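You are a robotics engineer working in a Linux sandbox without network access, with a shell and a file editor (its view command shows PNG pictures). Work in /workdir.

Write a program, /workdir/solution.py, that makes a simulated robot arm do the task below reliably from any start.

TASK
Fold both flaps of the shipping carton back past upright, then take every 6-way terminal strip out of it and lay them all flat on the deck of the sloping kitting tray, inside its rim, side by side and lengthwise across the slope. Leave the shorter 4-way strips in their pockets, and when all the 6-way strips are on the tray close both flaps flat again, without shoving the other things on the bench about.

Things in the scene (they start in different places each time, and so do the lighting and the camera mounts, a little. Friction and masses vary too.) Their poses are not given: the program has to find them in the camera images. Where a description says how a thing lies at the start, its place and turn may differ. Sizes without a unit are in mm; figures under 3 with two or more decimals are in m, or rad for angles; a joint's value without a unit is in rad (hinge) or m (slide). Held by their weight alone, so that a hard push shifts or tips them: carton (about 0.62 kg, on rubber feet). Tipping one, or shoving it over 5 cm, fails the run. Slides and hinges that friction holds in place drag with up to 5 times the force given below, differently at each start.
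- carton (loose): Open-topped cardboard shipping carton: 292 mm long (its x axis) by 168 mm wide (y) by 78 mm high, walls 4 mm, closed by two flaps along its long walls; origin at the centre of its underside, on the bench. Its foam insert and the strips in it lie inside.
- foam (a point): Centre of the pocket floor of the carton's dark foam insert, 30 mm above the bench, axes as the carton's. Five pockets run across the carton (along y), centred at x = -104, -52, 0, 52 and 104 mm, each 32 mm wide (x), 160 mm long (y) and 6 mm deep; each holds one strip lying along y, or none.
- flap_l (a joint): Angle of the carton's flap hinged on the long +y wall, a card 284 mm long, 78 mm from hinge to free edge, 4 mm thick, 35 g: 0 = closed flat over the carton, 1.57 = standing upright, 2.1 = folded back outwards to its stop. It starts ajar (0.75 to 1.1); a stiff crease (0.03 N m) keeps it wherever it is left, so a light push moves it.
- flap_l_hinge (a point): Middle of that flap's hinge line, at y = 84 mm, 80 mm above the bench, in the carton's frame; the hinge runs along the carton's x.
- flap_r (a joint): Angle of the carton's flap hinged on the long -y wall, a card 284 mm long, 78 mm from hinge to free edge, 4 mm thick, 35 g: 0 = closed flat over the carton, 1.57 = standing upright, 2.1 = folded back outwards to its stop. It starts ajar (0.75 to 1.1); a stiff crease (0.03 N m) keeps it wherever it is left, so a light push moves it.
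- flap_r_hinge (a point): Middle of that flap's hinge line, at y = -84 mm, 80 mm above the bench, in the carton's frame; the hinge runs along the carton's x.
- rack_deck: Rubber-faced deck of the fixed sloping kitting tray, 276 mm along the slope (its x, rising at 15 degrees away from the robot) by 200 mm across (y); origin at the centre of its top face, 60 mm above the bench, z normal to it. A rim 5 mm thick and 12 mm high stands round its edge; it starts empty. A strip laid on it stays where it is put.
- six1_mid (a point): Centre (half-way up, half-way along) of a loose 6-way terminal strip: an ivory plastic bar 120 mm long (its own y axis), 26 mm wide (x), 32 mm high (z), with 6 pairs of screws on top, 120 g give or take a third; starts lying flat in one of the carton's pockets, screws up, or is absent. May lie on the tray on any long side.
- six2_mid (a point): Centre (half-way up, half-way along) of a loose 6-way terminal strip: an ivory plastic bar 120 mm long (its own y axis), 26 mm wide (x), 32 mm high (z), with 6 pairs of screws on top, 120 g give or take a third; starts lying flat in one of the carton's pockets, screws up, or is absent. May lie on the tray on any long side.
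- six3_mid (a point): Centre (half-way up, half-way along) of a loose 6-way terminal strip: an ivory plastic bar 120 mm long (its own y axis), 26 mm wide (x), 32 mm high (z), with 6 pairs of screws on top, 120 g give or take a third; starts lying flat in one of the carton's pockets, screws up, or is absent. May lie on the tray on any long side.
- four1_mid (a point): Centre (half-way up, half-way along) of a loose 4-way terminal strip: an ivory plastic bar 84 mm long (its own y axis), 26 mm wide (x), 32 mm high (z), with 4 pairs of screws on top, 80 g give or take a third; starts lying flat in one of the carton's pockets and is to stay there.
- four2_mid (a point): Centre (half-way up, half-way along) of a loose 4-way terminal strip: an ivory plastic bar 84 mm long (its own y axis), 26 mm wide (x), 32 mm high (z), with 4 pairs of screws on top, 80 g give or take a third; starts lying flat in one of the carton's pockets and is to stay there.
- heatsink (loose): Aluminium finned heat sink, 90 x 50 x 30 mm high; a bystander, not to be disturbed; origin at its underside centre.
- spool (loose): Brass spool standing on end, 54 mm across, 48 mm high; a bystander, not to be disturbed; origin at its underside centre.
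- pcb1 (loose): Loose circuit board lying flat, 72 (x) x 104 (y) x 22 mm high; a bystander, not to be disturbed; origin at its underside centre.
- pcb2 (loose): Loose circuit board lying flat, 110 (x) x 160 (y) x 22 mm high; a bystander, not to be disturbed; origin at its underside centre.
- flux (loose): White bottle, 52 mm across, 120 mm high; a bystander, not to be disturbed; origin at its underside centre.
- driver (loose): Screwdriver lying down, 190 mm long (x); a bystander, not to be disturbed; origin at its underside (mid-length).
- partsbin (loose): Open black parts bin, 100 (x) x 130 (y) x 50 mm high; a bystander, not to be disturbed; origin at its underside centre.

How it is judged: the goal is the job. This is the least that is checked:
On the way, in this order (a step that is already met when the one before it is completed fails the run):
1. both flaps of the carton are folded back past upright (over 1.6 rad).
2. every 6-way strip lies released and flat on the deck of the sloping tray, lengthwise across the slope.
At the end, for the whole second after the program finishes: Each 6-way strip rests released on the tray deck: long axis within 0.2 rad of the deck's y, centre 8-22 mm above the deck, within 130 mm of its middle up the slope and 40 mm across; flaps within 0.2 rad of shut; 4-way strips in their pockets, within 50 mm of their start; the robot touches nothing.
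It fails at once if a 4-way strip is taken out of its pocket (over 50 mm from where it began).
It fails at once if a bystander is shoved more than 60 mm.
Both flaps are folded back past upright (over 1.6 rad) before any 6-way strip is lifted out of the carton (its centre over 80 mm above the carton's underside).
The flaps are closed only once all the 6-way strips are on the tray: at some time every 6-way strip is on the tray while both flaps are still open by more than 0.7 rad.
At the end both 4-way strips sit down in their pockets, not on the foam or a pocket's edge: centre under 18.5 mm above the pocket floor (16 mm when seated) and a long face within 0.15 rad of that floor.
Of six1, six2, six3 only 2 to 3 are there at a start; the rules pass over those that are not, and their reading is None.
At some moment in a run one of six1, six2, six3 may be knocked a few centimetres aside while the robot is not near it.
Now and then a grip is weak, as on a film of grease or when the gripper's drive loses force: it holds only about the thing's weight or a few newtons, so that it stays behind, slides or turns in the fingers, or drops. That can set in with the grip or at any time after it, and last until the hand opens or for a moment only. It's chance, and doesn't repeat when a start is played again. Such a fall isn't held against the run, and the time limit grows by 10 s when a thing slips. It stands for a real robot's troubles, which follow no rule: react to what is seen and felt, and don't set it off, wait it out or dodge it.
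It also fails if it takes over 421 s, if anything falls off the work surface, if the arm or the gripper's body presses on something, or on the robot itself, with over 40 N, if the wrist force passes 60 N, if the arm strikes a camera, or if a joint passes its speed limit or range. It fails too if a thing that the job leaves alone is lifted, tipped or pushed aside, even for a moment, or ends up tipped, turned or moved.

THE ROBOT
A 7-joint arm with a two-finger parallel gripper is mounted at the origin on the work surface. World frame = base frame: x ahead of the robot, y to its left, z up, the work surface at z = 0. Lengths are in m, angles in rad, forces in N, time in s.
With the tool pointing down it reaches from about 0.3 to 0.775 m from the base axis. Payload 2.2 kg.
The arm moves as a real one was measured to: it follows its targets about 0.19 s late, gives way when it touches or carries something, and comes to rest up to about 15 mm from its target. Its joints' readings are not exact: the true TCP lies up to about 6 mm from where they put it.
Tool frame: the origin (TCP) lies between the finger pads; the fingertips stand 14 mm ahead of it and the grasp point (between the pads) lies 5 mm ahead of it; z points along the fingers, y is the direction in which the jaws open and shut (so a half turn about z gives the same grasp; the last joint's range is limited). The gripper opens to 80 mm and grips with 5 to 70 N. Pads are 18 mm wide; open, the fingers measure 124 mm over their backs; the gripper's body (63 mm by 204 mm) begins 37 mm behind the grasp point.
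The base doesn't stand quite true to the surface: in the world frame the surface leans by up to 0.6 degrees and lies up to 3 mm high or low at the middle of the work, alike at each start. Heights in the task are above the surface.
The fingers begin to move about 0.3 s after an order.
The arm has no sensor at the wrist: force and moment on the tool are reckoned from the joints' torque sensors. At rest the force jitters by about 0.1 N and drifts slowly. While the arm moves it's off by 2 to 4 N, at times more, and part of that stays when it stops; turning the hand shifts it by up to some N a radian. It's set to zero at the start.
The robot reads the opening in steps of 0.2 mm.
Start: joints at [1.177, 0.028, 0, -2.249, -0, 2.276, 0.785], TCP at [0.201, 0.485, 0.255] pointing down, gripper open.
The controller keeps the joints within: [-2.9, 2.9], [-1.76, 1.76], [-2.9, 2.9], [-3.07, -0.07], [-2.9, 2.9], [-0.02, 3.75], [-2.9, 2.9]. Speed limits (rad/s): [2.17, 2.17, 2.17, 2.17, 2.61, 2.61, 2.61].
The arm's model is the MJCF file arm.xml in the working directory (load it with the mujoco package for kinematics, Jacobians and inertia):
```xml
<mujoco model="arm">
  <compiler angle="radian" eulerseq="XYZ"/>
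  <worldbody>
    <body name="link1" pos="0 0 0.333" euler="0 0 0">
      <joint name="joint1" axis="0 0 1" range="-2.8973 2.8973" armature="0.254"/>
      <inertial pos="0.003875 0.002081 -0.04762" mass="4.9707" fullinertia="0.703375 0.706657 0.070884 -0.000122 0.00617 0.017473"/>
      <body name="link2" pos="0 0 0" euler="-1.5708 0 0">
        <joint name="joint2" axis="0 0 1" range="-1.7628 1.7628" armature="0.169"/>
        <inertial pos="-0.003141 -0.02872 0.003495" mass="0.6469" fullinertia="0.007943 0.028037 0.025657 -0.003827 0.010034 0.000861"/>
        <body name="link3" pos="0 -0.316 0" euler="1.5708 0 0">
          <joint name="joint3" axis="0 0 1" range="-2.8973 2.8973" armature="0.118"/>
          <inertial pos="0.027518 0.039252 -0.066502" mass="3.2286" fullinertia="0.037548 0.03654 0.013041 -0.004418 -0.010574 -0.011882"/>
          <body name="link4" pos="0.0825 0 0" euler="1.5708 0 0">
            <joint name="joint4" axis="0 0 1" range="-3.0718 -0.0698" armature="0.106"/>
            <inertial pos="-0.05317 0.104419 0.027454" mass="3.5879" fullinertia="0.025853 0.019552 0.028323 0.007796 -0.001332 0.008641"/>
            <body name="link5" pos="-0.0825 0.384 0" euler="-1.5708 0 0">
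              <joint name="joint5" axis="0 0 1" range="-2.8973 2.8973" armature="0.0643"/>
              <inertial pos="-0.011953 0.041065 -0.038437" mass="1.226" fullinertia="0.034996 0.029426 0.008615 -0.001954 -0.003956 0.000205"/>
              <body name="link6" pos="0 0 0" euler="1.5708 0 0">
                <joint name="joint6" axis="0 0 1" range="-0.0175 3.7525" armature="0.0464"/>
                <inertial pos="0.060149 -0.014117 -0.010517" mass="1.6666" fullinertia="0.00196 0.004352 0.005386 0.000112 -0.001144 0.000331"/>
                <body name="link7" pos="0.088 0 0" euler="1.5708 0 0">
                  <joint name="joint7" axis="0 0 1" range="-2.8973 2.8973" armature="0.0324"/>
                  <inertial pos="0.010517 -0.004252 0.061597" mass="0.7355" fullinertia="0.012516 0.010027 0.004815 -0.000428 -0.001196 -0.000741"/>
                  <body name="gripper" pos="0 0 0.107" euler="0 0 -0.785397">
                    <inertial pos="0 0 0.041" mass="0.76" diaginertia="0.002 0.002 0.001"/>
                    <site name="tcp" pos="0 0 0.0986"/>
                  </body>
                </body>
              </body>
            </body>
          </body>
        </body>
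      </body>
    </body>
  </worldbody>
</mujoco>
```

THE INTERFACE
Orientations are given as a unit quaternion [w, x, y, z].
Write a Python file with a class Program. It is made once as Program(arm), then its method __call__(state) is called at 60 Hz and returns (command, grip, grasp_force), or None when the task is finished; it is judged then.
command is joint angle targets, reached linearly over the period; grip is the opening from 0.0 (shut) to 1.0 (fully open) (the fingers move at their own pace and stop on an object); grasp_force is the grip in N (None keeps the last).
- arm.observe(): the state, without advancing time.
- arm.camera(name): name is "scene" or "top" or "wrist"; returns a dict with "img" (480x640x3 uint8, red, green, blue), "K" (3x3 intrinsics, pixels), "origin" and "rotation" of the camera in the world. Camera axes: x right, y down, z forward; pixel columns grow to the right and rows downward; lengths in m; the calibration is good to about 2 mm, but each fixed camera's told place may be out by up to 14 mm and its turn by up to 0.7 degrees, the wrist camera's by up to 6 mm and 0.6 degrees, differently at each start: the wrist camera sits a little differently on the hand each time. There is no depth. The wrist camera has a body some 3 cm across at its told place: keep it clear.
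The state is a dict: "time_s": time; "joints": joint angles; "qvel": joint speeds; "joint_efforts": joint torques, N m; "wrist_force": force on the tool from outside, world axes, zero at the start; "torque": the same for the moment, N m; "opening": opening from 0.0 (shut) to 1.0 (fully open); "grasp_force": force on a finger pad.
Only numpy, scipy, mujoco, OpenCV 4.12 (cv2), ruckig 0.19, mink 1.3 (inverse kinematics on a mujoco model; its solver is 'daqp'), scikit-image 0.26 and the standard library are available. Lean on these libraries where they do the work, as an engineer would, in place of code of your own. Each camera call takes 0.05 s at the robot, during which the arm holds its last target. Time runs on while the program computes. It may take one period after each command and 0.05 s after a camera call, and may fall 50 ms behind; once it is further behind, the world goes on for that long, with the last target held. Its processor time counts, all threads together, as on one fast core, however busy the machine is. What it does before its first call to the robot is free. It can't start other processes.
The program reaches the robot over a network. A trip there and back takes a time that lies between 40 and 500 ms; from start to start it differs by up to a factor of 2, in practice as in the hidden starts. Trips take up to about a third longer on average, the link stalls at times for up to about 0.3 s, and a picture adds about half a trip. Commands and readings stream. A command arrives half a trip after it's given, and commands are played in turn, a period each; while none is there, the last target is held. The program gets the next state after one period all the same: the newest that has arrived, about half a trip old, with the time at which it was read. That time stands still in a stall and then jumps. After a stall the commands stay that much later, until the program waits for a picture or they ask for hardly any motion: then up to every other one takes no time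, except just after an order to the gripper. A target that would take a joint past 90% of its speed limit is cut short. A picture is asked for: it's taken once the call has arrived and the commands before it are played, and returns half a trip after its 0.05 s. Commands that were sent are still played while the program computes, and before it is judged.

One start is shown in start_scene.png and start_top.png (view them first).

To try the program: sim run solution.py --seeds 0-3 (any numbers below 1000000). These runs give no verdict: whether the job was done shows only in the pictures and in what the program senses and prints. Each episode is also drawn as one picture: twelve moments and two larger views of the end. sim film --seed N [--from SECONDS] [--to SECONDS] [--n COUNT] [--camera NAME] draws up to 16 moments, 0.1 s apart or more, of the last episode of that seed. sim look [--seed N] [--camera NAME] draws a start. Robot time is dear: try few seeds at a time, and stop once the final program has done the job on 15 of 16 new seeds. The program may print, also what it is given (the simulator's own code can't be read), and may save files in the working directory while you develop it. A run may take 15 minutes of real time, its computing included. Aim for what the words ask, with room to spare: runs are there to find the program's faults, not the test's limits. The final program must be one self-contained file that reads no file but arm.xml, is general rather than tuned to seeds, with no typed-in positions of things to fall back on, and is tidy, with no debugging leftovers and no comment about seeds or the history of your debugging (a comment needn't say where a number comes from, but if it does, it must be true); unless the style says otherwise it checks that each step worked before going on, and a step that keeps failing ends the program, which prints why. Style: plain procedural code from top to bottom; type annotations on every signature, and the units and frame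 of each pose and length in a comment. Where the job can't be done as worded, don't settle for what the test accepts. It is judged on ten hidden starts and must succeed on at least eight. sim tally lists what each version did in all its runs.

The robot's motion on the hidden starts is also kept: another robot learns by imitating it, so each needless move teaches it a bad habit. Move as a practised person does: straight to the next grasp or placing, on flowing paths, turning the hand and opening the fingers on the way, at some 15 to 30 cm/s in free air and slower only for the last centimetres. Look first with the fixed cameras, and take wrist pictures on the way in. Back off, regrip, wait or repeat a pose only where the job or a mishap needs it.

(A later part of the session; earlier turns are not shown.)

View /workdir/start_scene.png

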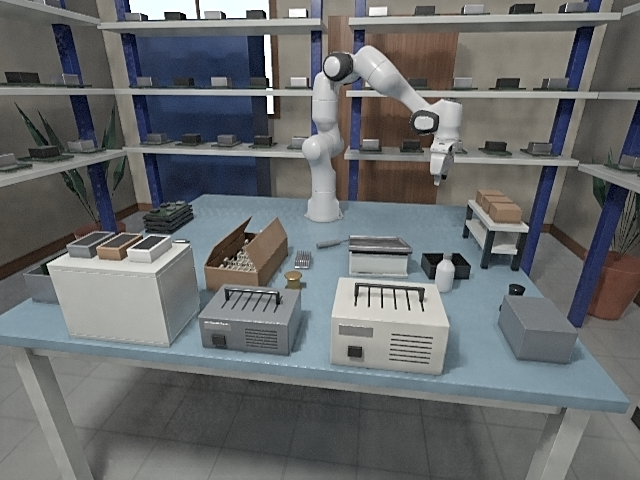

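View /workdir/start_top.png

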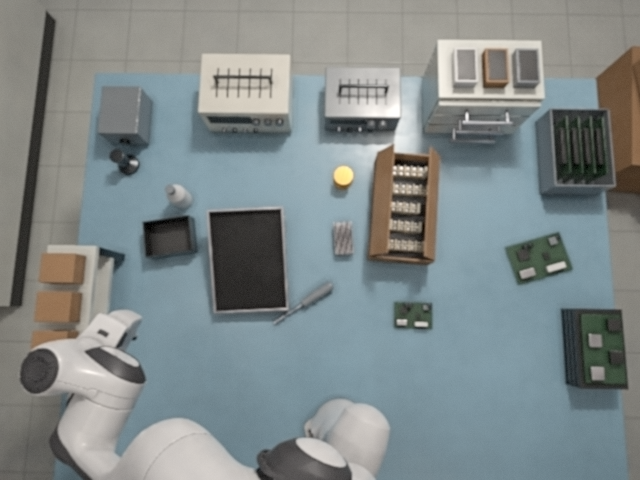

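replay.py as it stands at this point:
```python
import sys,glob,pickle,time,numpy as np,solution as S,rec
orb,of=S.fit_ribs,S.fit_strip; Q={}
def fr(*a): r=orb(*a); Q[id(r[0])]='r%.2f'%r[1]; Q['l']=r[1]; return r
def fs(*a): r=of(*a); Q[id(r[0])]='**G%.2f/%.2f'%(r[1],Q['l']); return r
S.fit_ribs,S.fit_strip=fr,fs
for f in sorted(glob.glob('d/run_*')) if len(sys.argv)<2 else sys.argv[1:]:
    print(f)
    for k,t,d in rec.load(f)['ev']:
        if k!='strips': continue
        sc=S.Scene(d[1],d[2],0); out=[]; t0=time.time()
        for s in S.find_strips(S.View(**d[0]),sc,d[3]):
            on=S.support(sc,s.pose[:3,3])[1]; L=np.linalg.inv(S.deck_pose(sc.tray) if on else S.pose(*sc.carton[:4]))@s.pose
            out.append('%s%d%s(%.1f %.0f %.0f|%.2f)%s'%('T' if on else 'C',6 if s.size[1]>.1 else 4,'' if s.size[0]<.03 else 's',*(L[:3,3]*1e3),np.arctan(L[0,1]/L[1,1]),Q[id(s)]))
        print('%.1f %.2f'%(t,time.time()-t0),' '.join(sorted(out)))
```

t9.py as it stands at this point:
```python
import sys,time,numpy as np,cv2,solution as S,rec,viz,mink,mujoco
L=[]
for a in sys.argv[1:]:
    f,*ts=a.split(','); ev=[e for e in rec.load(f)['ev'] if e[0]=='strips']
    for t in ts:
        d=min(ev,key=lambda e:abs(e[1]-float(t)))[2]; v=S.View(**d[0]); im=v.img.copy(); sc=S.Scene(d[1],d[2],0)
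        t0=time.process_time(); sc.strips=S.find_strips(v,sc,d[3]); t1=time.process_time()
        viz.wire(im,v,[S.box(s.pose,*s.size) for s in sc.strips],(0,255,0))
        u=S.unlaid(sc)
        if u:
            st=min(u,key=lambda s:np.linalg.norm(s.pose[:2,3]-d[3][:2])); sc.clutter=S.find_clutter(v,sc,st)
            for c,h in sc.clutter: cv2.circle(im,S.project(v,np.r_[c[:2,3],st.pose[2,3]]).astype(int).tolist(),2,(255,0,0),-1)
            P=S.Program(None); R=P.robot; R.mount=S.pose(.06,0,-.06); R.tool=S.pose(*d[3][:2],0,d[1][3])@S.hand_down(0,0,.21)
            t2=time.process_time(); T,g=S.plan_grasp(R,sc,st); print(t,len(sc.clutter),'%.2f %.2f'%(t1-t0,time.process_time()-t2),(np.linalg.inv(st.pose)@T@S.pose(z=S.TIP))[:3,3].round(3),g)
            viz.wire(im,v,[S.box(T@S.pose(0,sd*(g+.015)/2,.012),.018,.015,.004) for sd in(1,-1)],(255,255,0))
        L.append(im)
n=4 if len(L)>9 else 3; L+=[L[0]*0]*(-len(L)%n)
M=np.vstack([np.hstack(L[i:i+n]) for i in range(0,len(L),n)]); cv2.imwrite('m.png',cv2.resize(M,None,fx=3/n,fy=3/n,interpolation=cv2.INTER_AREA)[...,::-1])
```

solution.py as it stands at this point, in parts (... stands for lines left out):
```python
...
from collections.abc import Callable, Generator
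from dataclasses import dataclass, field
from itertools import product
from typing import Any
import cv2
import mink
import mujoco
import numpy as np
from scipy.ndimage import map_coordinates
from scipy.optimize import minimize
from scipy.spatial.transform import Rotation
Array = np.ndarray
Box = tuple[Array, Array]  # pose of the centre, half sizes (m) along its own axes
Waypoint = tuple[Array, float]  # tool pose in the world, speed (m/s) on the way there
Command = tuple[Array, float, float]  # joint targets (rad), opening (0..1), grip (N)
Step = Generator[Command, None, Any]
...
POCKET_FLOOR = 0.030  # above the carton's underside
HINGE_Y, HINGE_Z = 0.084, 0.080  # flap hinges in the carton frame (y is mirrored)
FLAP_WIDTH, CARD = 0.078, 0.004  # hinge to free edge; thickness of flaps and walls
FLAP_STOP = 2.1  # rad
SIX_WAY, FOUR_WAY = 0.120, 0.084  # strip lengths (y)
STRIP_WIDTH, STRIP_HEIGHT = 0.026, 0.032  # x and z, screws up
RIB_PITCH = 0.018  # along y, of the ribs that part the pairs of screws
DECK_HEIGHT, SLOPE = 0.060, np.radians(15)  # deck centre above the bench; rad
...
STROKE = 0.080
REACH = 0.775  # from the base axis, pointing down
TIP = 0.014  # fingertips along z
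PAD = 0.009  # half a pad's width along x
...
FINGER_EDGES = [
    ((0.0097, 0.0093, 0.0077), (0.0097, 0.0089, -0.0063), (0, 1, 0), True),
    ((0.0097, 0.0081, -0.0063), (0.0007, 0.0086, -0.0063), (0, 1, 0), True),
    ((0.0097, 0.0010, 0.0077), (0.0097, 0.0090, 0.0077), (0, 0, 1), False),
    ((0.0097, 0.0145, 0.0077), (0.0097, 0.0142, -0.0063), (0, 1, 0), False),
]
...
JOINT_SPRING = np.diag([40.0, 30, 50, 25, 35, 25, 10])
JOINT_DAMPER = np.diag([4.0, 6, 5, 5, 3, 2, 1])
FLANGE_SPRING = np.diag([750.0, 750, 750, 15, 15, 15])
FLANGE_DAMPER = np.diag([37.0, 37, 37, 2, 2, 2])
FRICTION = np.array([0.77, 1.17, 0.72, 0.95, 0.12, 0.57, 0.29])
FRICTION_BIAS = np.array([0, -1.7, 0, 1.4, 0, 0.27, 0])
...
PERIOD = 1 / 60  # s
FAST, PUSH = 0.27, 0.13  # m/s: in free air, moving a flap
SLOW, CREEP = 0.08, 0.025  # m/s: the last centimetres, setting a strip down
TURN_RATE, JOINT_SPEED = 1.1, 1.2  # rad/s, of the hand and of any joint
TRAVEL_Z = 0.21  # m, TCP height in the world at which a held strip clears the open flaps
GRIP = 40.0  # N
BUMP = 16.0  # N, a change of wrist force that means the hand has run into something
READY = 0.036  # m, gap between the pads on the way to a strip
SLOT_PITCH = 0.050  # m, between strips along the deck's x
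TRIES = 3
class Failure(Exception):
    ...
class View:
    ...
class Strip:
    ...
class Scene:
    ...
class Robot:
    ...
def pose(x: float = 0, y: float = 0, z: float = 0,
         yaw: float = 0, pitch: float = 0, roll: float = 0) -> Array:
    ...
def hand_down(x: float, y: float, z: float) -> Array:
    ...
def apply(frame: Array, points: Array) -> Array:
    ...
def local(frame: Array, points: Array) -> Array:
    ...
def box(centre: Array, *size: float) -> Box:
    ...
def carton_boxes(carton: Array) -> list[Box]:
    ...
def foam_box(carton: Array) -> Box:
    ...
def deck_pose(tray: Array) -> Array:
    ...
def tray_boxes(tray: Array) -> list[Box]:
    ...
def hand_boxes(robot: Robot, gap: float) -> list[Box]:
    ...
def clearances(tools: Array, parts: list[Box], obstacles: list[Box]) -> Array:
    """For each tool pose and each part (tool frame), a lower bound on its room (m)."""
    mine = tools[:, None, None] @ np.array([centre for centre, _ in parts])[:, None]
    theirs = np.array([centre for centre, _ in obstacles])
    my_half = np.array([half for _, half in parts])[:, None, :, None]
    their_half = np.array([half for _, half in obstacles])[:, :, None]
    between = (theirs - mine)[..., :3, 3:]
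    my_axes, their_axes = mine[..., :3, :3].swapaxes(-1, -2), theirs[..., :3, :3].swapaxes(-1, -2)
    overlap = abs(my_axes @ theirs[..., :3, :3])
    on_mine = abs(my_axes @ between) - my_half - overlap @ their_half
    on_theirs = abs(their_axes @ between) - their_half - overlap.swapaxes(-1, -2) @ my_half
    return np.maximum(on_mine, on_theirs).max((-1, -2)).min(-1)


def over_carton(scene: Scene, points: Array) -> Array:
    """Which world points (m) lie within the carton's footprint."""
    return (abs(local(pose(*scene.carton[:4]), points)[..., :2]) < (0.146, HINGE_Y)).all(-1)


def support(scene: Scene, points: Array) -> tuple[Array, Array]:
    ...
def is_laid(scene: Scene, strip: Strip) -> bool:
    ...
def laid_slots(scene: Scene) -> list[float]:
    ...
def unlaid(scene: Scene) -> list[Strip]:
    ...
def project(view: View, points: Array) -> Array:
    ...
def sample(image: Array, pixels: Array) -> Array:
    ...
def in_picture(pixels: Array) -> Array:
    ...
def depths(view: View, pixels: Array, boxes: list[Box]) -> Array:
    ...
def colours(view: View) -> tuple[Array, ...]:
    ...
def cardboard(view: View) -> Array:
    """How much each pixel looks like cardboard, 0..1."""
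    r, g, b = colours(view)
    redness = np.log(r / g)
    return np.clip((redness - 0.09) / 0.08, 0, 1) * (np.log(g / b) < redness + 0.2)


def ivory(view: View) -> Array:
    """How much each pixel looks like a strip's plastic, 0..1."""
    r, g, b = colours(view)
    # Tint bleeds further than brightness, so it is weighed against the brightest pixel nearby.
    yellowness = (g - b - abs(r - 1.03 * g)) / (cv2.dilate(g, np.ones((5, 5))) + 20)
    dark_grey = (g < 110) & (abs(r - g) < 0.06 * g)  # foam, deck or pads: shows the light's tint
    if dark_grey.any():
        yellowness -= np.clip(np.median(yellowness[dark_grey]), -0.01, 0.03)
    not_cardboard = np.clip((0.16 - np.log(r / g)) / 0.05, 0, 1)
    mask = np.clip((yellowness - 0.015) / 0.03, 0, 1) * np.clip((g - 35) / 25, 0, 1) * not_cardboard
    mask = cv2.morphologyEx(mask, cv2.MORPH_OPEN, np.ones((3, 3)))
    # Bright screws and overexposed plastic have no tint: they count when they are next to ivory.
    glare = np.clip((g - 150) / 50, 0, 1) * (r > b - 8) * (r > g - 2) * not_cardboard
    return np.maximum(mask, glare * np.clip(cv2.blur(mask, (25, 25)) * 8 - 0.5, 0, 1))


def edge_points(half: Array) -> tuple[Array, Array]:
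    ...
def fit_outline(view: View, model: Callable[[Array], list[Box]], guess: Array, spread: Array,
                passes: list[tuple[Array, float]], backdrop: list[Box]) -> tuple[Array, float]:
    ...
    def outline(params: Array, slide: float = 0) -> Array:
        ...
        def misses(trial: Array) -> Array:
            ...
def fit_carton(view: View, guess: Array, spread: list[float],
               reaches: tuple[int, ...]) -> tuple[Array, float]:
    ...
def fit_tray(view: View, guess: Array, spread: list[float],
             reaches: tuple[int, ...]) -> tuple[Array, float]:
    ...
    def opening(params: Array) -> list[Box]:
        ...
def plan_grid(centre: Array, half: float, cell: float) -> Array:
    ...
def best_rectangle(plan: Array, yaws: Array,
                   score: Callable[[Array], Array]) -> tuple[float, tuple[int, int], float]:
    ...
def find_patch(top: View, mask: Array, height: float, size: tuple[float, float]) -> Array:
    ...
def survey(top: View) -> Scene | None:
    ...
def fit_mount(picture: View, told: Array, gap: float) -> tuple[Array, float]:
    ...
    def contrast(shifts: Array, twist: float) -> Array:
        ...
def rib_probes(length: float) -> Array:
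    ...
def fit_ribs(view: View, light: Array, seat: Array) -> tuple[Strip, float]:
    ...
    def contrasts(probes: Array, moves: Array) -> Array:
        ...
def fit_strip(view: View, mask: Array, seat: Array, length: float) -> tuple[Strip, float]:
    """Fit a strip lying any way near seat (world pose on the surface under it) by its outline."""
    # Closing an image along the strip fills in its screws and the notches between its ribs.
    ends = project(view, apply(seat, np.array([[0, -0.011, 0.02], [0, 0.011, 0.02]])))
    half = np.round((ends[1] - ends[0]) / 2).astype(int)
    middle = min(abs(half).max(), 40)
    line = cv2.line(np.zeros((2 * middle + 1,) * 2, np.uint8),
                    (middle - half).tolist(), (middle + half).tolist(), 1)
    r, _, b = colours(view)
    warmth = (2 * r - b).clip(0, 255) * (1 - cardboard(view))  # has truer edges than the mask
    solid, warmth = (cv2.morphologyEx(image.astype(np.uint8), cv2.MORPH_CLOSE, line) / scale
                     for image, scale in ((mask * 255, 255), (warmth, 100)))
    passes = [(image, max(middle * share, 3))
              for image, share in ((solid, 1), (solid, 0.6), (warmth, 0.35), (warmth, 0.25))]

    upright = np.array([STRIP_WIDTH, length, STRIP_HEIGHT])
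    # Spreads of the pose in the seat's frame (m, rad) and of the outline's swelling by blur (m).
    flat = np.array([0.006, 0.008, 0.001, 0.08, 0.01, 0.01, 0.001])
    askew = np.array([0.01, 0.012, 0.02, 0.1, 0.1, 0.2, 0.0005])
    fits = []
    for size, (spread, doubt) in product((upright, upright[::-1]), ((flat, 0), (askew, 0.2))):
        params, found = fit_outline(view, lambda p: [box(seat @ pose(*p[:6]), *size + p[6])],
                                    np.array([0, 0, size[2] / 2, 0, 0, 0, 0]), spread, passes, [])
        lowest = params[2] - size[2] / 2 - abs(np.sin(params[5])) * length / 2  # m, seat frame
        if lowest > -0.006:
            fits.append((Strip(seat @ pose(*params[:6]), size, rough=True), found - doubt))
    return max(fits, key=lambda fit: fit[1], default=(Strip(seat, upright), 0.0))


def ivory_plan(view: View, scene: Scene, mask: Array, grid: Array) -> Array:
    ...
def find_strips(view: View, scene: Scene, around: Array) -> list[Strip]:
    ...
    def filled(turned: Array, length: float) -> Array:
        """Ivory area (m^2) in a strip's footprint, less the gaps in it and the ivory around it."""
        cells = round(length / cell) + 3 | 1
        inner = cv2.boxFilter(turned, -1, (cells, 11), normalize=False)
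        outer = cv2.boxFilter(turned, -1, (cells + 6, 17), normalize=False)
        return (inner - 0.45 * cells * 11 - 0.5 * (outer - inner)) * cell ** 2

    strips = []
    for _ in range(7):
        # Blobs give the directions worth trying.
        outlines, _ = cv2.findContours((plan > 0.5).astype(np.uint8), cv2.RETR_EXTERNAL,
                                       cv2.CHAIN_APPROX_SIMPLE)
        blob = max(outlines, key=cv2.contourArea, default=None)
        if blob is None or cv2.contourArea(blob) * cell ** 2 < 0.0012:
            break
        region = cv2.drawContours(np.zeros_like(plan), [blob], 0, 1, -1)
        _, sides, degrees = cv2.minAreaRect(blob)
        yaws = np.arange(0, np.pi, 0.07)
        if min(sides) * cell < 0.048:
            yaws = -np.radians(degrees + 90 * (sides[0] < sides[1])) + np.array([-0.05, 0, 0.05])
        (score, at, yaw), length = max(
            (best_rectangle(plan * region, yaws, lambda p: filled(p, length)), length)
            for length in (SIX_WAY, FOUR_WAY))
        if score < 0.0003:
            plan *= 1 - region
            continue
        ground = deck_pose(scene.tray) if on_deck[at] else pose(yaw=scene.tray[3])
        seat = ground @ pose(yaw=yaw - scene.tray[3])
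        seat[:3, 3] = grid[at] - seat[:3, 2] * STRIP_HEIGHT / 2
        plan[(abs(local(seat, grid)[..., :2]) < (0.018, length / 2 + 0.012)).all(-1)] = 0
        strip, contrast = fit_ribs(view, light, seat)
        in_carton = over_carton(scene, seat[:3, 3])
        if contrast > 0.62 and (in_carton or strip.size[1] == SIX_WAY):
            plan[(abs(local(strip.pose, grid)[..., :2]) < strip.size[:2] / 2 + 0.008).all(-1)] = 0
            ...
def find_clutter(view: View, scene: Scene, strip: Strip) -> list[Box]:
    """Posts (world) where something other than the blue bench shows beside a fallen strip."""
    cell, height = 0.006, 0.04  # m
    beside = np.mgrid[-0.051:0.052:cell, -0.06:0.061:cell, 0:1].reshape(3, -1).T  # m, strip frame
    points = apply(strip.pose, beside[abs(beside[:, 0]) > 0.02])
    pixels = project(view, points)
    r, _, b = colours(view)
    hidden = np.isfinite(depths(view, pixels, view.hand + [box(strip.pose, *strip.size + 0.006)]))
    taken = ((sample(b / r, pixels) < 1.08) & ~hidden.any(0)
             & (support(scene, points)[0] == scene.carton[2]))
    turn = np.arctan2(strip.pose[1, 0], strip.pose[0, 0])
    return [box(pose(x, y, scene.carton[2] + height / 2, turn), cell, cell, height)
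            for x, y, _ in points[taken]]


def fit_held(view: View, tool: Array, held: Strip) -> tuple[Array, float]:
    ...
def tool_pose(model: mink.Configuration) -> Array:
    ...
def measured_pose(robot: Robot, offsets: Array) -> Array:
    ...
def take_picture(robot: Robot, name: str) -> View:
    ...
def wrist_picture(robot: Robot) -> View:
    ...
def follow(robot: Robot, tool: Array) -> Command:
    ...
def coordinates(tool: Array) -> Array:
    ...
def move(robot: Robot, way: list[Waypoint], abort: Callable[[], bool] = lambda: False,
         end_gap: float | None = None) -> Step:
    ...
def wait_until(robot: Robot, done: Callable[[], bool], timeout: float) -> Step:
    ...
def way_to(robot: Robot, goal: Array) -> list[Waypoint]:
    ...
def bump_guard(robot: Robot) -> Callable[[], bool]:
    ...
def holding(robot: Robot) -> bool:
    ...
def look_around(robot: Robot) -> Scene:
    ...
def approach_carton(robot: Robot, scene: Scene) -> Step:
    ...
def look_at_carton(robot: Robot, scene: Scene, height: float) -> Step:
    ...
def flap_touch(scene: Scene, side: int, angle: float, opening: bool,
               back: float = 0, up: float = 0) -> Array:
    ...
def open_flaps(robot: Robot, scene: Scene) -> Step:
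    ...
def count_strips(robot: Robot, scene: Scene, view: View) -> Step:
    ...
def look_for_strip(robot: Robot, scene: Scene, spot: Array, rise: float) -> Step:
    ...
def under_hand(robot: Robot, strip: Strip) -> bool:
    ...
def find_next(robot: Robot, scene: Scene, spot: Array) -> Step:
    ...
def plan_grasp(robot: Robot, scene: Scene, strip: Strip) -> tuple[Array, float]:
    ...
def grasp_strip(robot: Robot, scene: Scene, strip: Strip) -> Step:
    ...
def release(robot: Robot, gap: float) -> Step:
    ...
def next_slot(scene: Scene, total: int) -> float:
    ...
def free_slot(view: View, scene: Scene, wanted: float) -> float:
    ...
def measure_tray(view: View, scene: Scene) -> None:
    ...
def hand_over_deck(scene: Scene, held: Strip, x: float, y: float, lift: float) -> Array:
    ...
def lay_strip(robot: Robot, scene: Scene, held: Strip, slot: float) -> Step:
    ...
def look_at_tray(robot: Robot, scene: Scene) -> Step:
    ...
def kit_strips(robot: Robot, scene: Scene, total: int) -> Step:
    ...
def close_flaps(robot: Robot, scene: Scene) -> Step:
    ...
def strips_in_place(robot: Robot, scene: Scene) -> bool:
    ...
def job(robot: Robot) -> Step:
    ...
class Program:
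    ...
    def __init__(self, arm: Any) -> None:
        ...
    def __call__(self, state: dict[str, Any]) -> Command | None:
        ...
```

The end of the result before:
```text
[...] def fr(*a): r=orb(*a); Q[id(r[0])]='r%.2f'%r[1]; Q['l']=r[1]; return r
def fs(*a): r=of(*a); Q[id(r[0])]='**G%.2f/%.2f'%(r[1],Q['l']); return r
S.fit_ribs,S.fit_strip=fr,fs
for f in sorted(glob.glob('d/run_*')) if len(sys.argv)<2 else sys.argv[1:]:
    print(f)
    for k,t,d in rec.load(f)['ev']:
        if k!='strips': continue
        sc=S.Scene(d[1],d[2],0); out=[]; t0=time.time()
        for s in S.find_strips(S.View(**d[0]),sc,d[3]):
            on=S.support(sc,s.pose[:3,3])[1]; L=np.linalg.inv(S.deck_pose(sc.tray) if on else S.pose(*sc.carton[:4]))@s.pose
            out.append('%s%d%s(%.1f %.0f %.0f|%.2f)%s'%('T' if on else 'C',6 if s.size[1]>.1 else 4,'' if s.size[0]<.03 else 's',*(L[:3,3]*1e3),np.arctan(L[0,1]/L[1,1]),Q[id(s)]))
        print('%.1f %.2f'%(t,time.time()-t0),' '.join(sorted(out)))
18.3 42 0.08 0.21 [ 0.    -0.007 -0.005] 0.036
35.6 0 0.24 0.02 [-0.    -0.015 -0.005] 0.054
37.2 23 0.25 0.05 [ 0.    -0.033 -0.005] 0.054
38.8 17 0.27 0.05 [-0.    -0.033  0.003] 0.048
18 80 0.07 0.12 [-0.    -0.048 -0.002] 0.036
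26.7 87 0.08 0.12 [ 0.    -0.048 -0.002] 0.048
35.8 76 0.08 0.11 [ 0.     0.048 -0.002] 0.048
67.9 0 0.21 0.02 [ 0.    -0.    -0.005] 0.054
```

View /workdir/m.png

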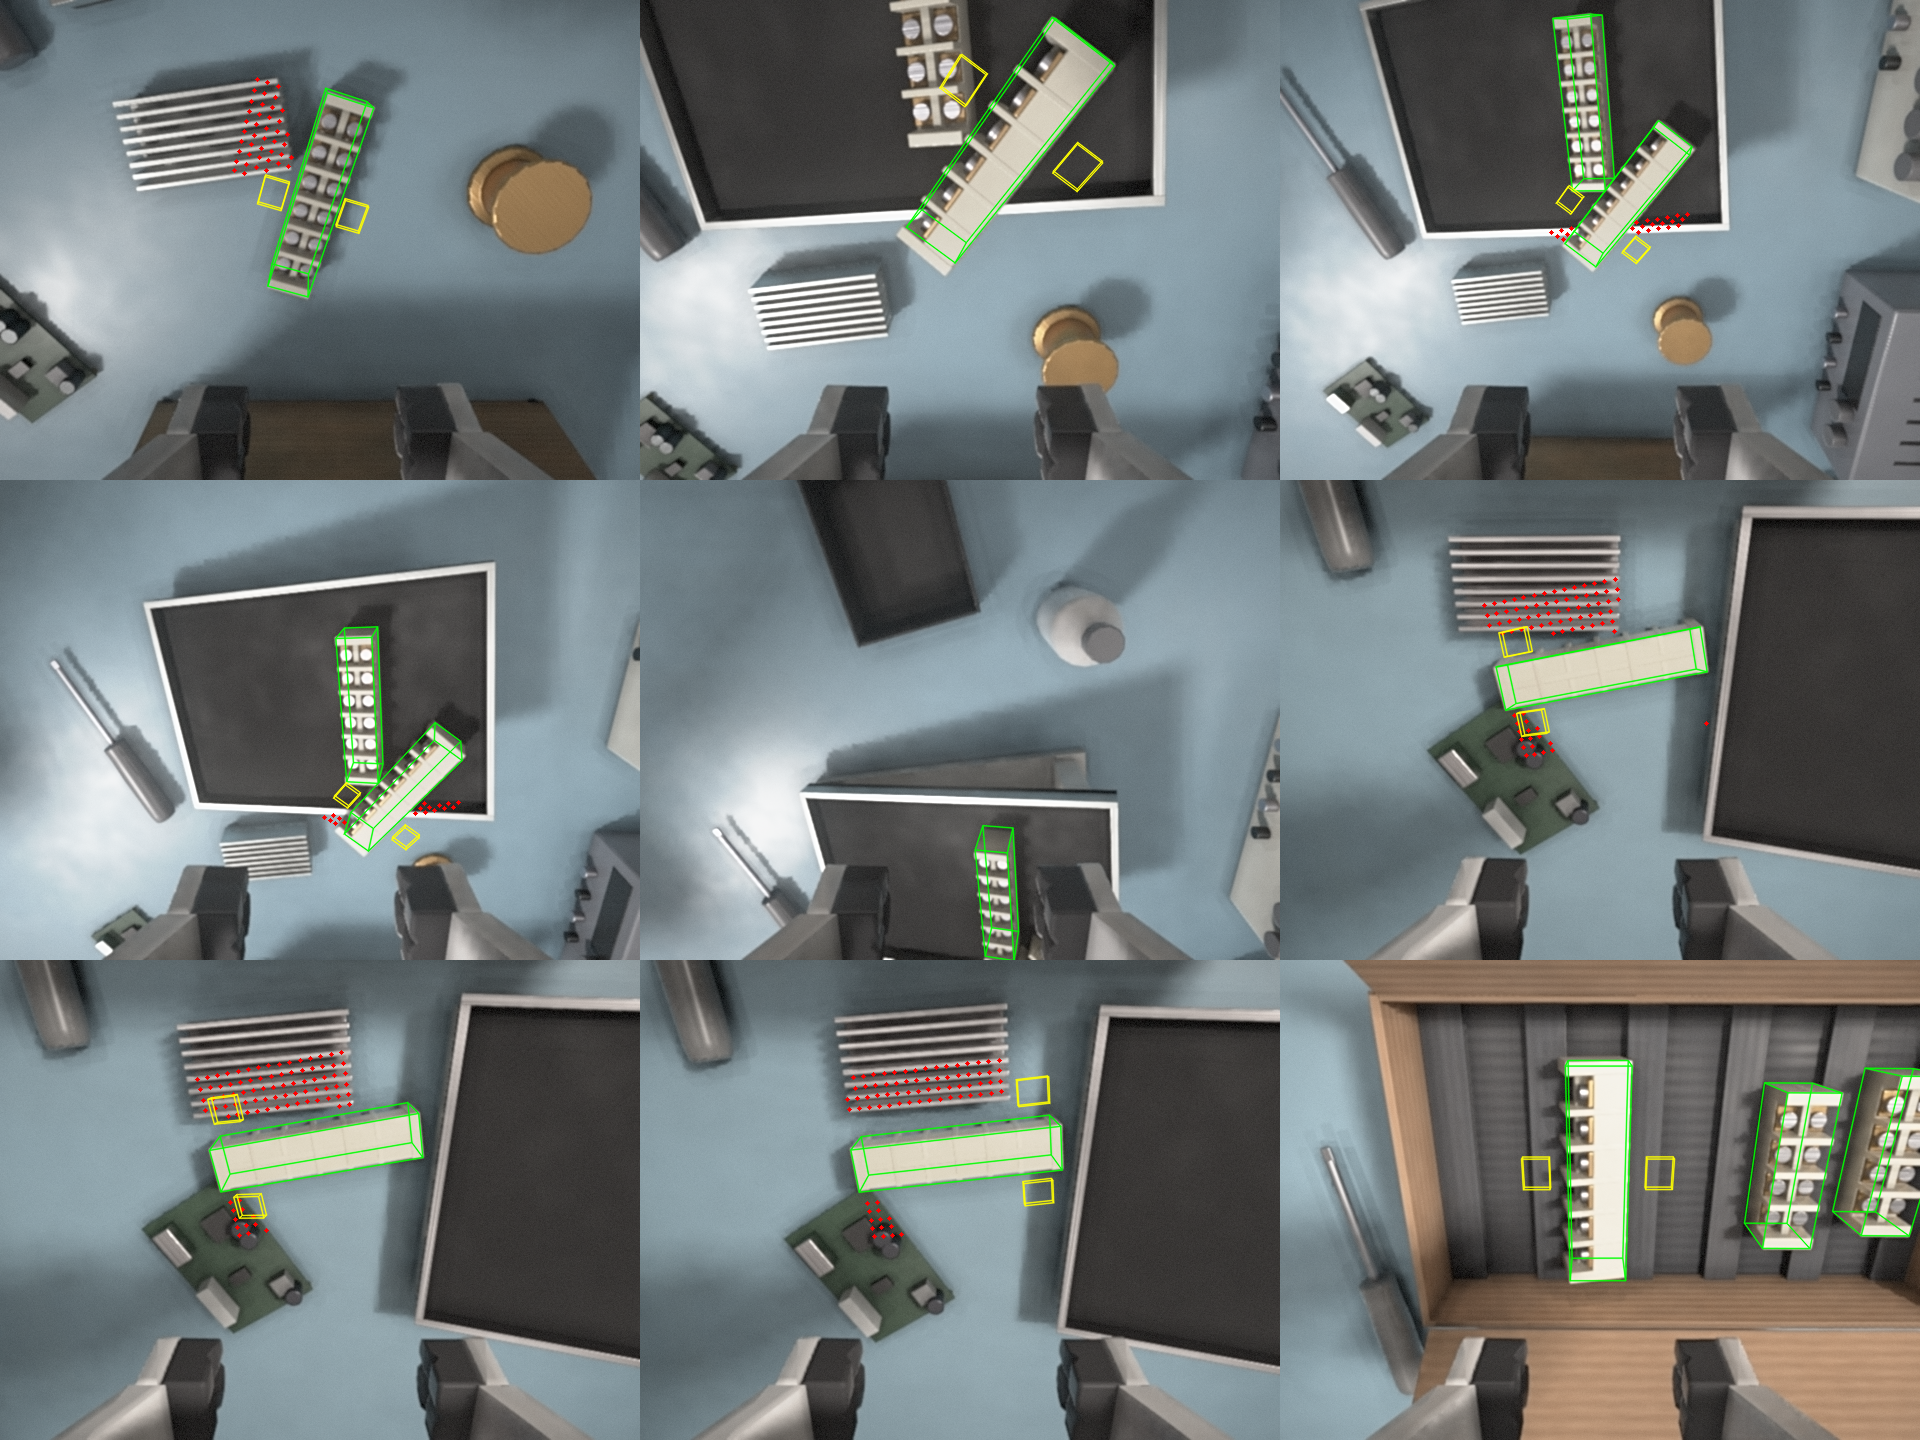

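```bash
cd /workdir && cat > t10.py <<'E'
import numpy as np,solution as S,rec
np.set_printoptions(precision=1,suppress=True,linewidth=170)
ev=[e for e in rec.load('61b709')['ev'] if e[0]=='strips']
d=min(ev,key=lambda e:abs(e[1]-26.7))[2]; v=S.View(**d[0]); sc=S.Scene(d[1],d[2],0); sc.strips=S.find_strips(v,sc,d[3]); st=sc.strips[0]
h=v.hand; T=h[0][0].copy(); T[:3,3]=(h[0][0][:3,3]+h[1][0][:3,3])/2; T=T@S.pose(z=.012)
R=S.Program(None).robot; R.mount=np.linalg.inv(T)@v.pose; print(R.mount[:3,3]*1e3, st.pose[:3,3]*1e3, sc.tray*1e3, sc.carton*1e3)
cl=S.find_clutter(v,sc,st)
for turn in(0,np.pi):
  for al in(-.048,0,.033,.048):
    for tilt in (0,.35,-.2):
      T=st.pose@S.pose(0,al,0.003,yaw=turn)@S.hand_down(0,0,0)@S.pose(pitch=tilt)@S.pose(z=-S.TIP)
      o=[]
      for ob in (S.carton_boxes(sc.carton),S.tray_boxes(sc.tray),cl):
        r=S.clearances(T[None],S.hand_boxes(R,.041),ob)[0]*1e3; o+=[r[0],r[1:3].min(),r[3:].min()]
      print(round(turn),al,tilt,np.array(o),round(np.arctan2(st.pose[1,3],st.pose[0,3])+np.pi/4-S.coordinates(T)[3],2))
E
python t10.py
```

```text
[ 80.3  -1.9 -79.6] [422.2 -45.5  19.5] [ 625.9  -84.7   62.5 -122.6] [ 492.3  192.6    3.7  -98.  2071.8 2011.8]
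0 -0.048 0 [-15.   69.1 102.3  61.4  62.1  83.9  24.7  53.2  -9.5] 0.59
0 -0.048 0.35 [ -8.2  69.1 108.   69.8  95.1 101.6  20.9  77.8  -9.5] 0.59
0 -0.048 -0.2 [-15.   69.1 101.1  56.5  40.4  79.   17.5  41.9  -9.5] 0.59
0 0 0 [-15.   69.1  94.2  34.   50.   35.9  24.7  71.   -9.5] 0.59
0 0 0.35 [-15.   69.1  99.9  46.7  83.   56.3  11.1  78.7  -9.5] 0.59
0 0 -0.2 [-15.   69.1  93.   25.   36.   31.9  19.8  67.4  -9.5] 0.59
0 0.033 0 [-15.   69.1  88.6  25.7  41.7  11.6  24.7  72.5  -3. ] 0.59
0 0.033 0.35 [-15.   69.1  94.3  35.4  74.6  25.1  11.1  79.7  -9.5] 0.59
0 0.033 -0.2 [-15.   69.1  87.4  17.4  31.2   4.   26.4  86.3  -2.8] 0.59
0 0.048 0 [-15.   69.1  86.1  21.9  37.9  -1.7  24.7  85.2  12. ] 0.59
0 0.048 0.35 [-15.   69.1  91.7  30.3  70.8  10.9  11.1  80.2   3.4] 0.59
0 0.048 -0.2 [-15.   69.1  84.8  12.8  28.  -10.2  29.3  96.1  12.2] 0.59
3 -0.048 0 [-15.   72.9 102.3  61.4 148.2  83.9  24.7  72.4  -9.5] -2.55
3 -0.048 0.35 [-15.   72.9 101.1  50.4 117.5  72.9  11.1  79.   -9.5] -2.55
3 -0.048 -0.2 [-15.   72.9 105.1  62.7 158.4  94.8  22.2  69.8  -9.5] -2.55
3 0 0 [-15.   72.9  94.2  34.  103.   35.9  24.7  57.5  -9.5] -2.55
3 0 0.35 [-15.   72.9  93.   17.4 105.4  27.9  16.8  77.8  -9.5] -2.55
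3 0 -0.2 [-15.   72.9  96.9  41.7 112.2  49.4  17.5  48.3  -9.5] -2.55
3 0.033 0 [-15.   72.9  88.6  25.7  90.8  11.6  24.7  51.6  -3. ] -2.55
3 0.033 0.35 [-15.   72.9  87.4   9.6  97.   -1.6  28.1  77.8  -2.5] -2.55
3 0.033 -0.2 [-15.   72.9  91.4  33.3  90.6  19.   17.5  32.4  -7.3] -2.55
3 0.048 0 [-15.   72.9  86.1  21.9  85.2  -1.7  24.7  51.6  12. ] -2.55
3 0.048 0.35 [-15.   72.9  84.9   5.3  93.2 -15.8  33.2  77.8  12.5] -2.55
3 0.048 -0.2 [-15.   72.9  88.8  29.5  86.1   7.6  17.5  32.4   7.4] -2.55
```

```bash
cd /workdir && python - <<'E'
s=open('solution.py').read()
def rep(a,b):
    global s
    assert s.count(a)==1,a
    s=s.replace(a,b)
a=s.index("    mine = tools[:, None, None] @"); b=s.index("def over_carton")
s=s[:a]+'''    mine = tools[:, None] @ np.array([centre for centre, _ in parts])
    theirs = np.linalg.inv(mine)[:, :, None] @ np.array([centre for centre, _ in obstacles])
    my_half = np.array([half for _, half in parts])[:, None, :, None]
    their_half = np.array([half for _, half in obstacles])[:, :, None]
    # Separating axes, as rows in each part's frame: its own, the obstacle's, and across both.
    their_axes = theirs[..., :3, :3].swapaxes(-1, -2)
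    across = np.cross(their_axes, (0, 0, 1))
    across /= np.linalg.norm(across, axis=-1, keepdims=True) + 1e-9
    axes = np.concatenate([np.broadcast_to(np.eye(3), across.shape), their_axes, across], -2)
    seen = abs(axes @ theirs[..., :3, :])
    return (seen[..., 3:] - abs(axes) @ my_half - seen[..., :3] @ their_half).max((-1, -2)).min(-1)


'''+s[b:]
rep('''    r, _, b = colours(view)
    hidden''','''    r, g, b = colours(view)
    hidden''')
rep('''((sample(b / r, pixels) < 1.08) & ~hidden.any(0)
''','''((sample(np.minimum(b / r - 0.08, b / g + 0.03), pixels) < 1) & ~hidden.any(0)
''')
rep('''        in_carton = over_carton(scene, seat[:3, 3])
        if contrast > 0.62 and (in_carton or strip.size[1] == SIX_WAY):
''','''        in_carton = over_carton(scene, seat[:3, 3])
        if contrast > (0.62 if in_carton or strip.size[1] == SIX_WAY else 0.75):
''')
open('solution.py','w').write(s)
E
python t10.py | head -14; OMP_NUM_THREADS=1 python replay.py 5b142f | tail -9; OMP_NUM_THREADS=1 python t9.py 5b142f,18.3,35.6,37.2,38.8,28.6 61b709,18,26.7,35.8,8.5
```

View /workdir/m.png

```text
[ 80.3  -1.9 -79.6] [422.2 -45.5  19.5] [ 625.9  -84.7   62.5 -122.6] [ 492.3  192.6    3.7  -98.  2071.8 2011.8]
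0 -0.048 0 [ 27.3  97.8 102.3  65.2  62.1  99.7  24.7  53.2  -9.5] 0.59
0 -0.048 0.35 [ 35.8 104.6 108.   69.8  95.1 101.6  20.9  77.8  -9.5] 0.59
0 -0.048 -0.2 [ 22.2  92.4 101.1  60.3  40.4  94.6  17.5  41.9  -9.5] 0.59
0 0 0 [18.4 88.8 94.2 34.  50.  52.8 24.7 71.  -9.5] 0.59
0 0 0.35 [26.9 95.7 99.9 46.7 83.  56.3 11.1 78.7 -9.5] 0.59
0 0 -0.2 [13.3 83.5 93.  25.  36.  48.6 19.8 67.4 -9.5] 0.59
0 0.033 0 [12.2 82.7 88.6 25.7 41.7 21.  24.7 72.5 -3. ] 0.59
0 0.033 0.35 [20.7 89.5 94.3 35.4 74.6 25.1 11.1 79.7 -9.5] 0.59
0 0.033 -0.2 [ 7.1 77.3 87.4 17.4 32.  17.1 26.4 86.3 -2.8] 0.59
0 0.048 0 [ 9.4 79.9 86.1 21.9 38.1  7.4 24.7 85.2 12. ] 0.59
0 0.048 0.35 [17.9 86.7 91.7 30.3 70.8 10.9 11.1 80.2  3.4] 0.59
0 0.048 -0.2 [ 4.3 74.5 84.8 12.8 28.2  4.  29.3 96.1 12.2] 0.59
3 -0.048 0 [ 27.3 131.6 102.3  65.2 148.2  99.7  24.7  72.4  -9.5] -2.55
28.6 0.09 C4(-1.1 -3 46|-0.04)r0.91 C6(-103.9 4 46|-0.01)r0.94
35.6 0.21 T4(35.2 -15 15|0.07)r0.77 T6s(59.8 -66 13|0.74)**G0.90/0.46
37.2 0.27 T6(40.2 -7 15|0.06)r0.98 T6s(59.9 -81 13|0.76)**G0.88/0.48
38.8 0.27 T6(43.1 -6 15|0.06)r0.86 T6(67.8 -82 15|0.73)**G0.81/0.41
40.8 0.09 
43.0 0.08 C4(-1.3 -5 46|-0.01)r0.95 C4(103.9 -2 46|-0.01)r0.94
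46.6 0.08 T6(46.3 -2 16|0.06)**G0.87/0.74
49.2 0.02 
51.8 0.02 
18.3 42 0.07 0.50 [ 0.    -0.007 -0.005] 0.036
35.6 0 0.16 0.04 [ 0.     0.033 -0.005] 0.054
37.2 23 0.22 0.09 [ 0.    -0.033 -0.005] 0.054
38.8 17 0.22 0.08 [-0.    -0.033  0.003] 0.048
28.6 21 0.07 0.22 [-0.001  0.     0.002] 0.034
18 80 0.07 0.20 [-0.    -0.048  0.003] 0.036
26.7 89 0.07 0.26 [ 0.     0.048 -0.002] 0.048
35.8 76 0.07 0.24 [ 0.     0.048 -0.002] 0.048
8.5 0 0.13 0.10 [ 0.001 -0.    -0.005] 0.036
```

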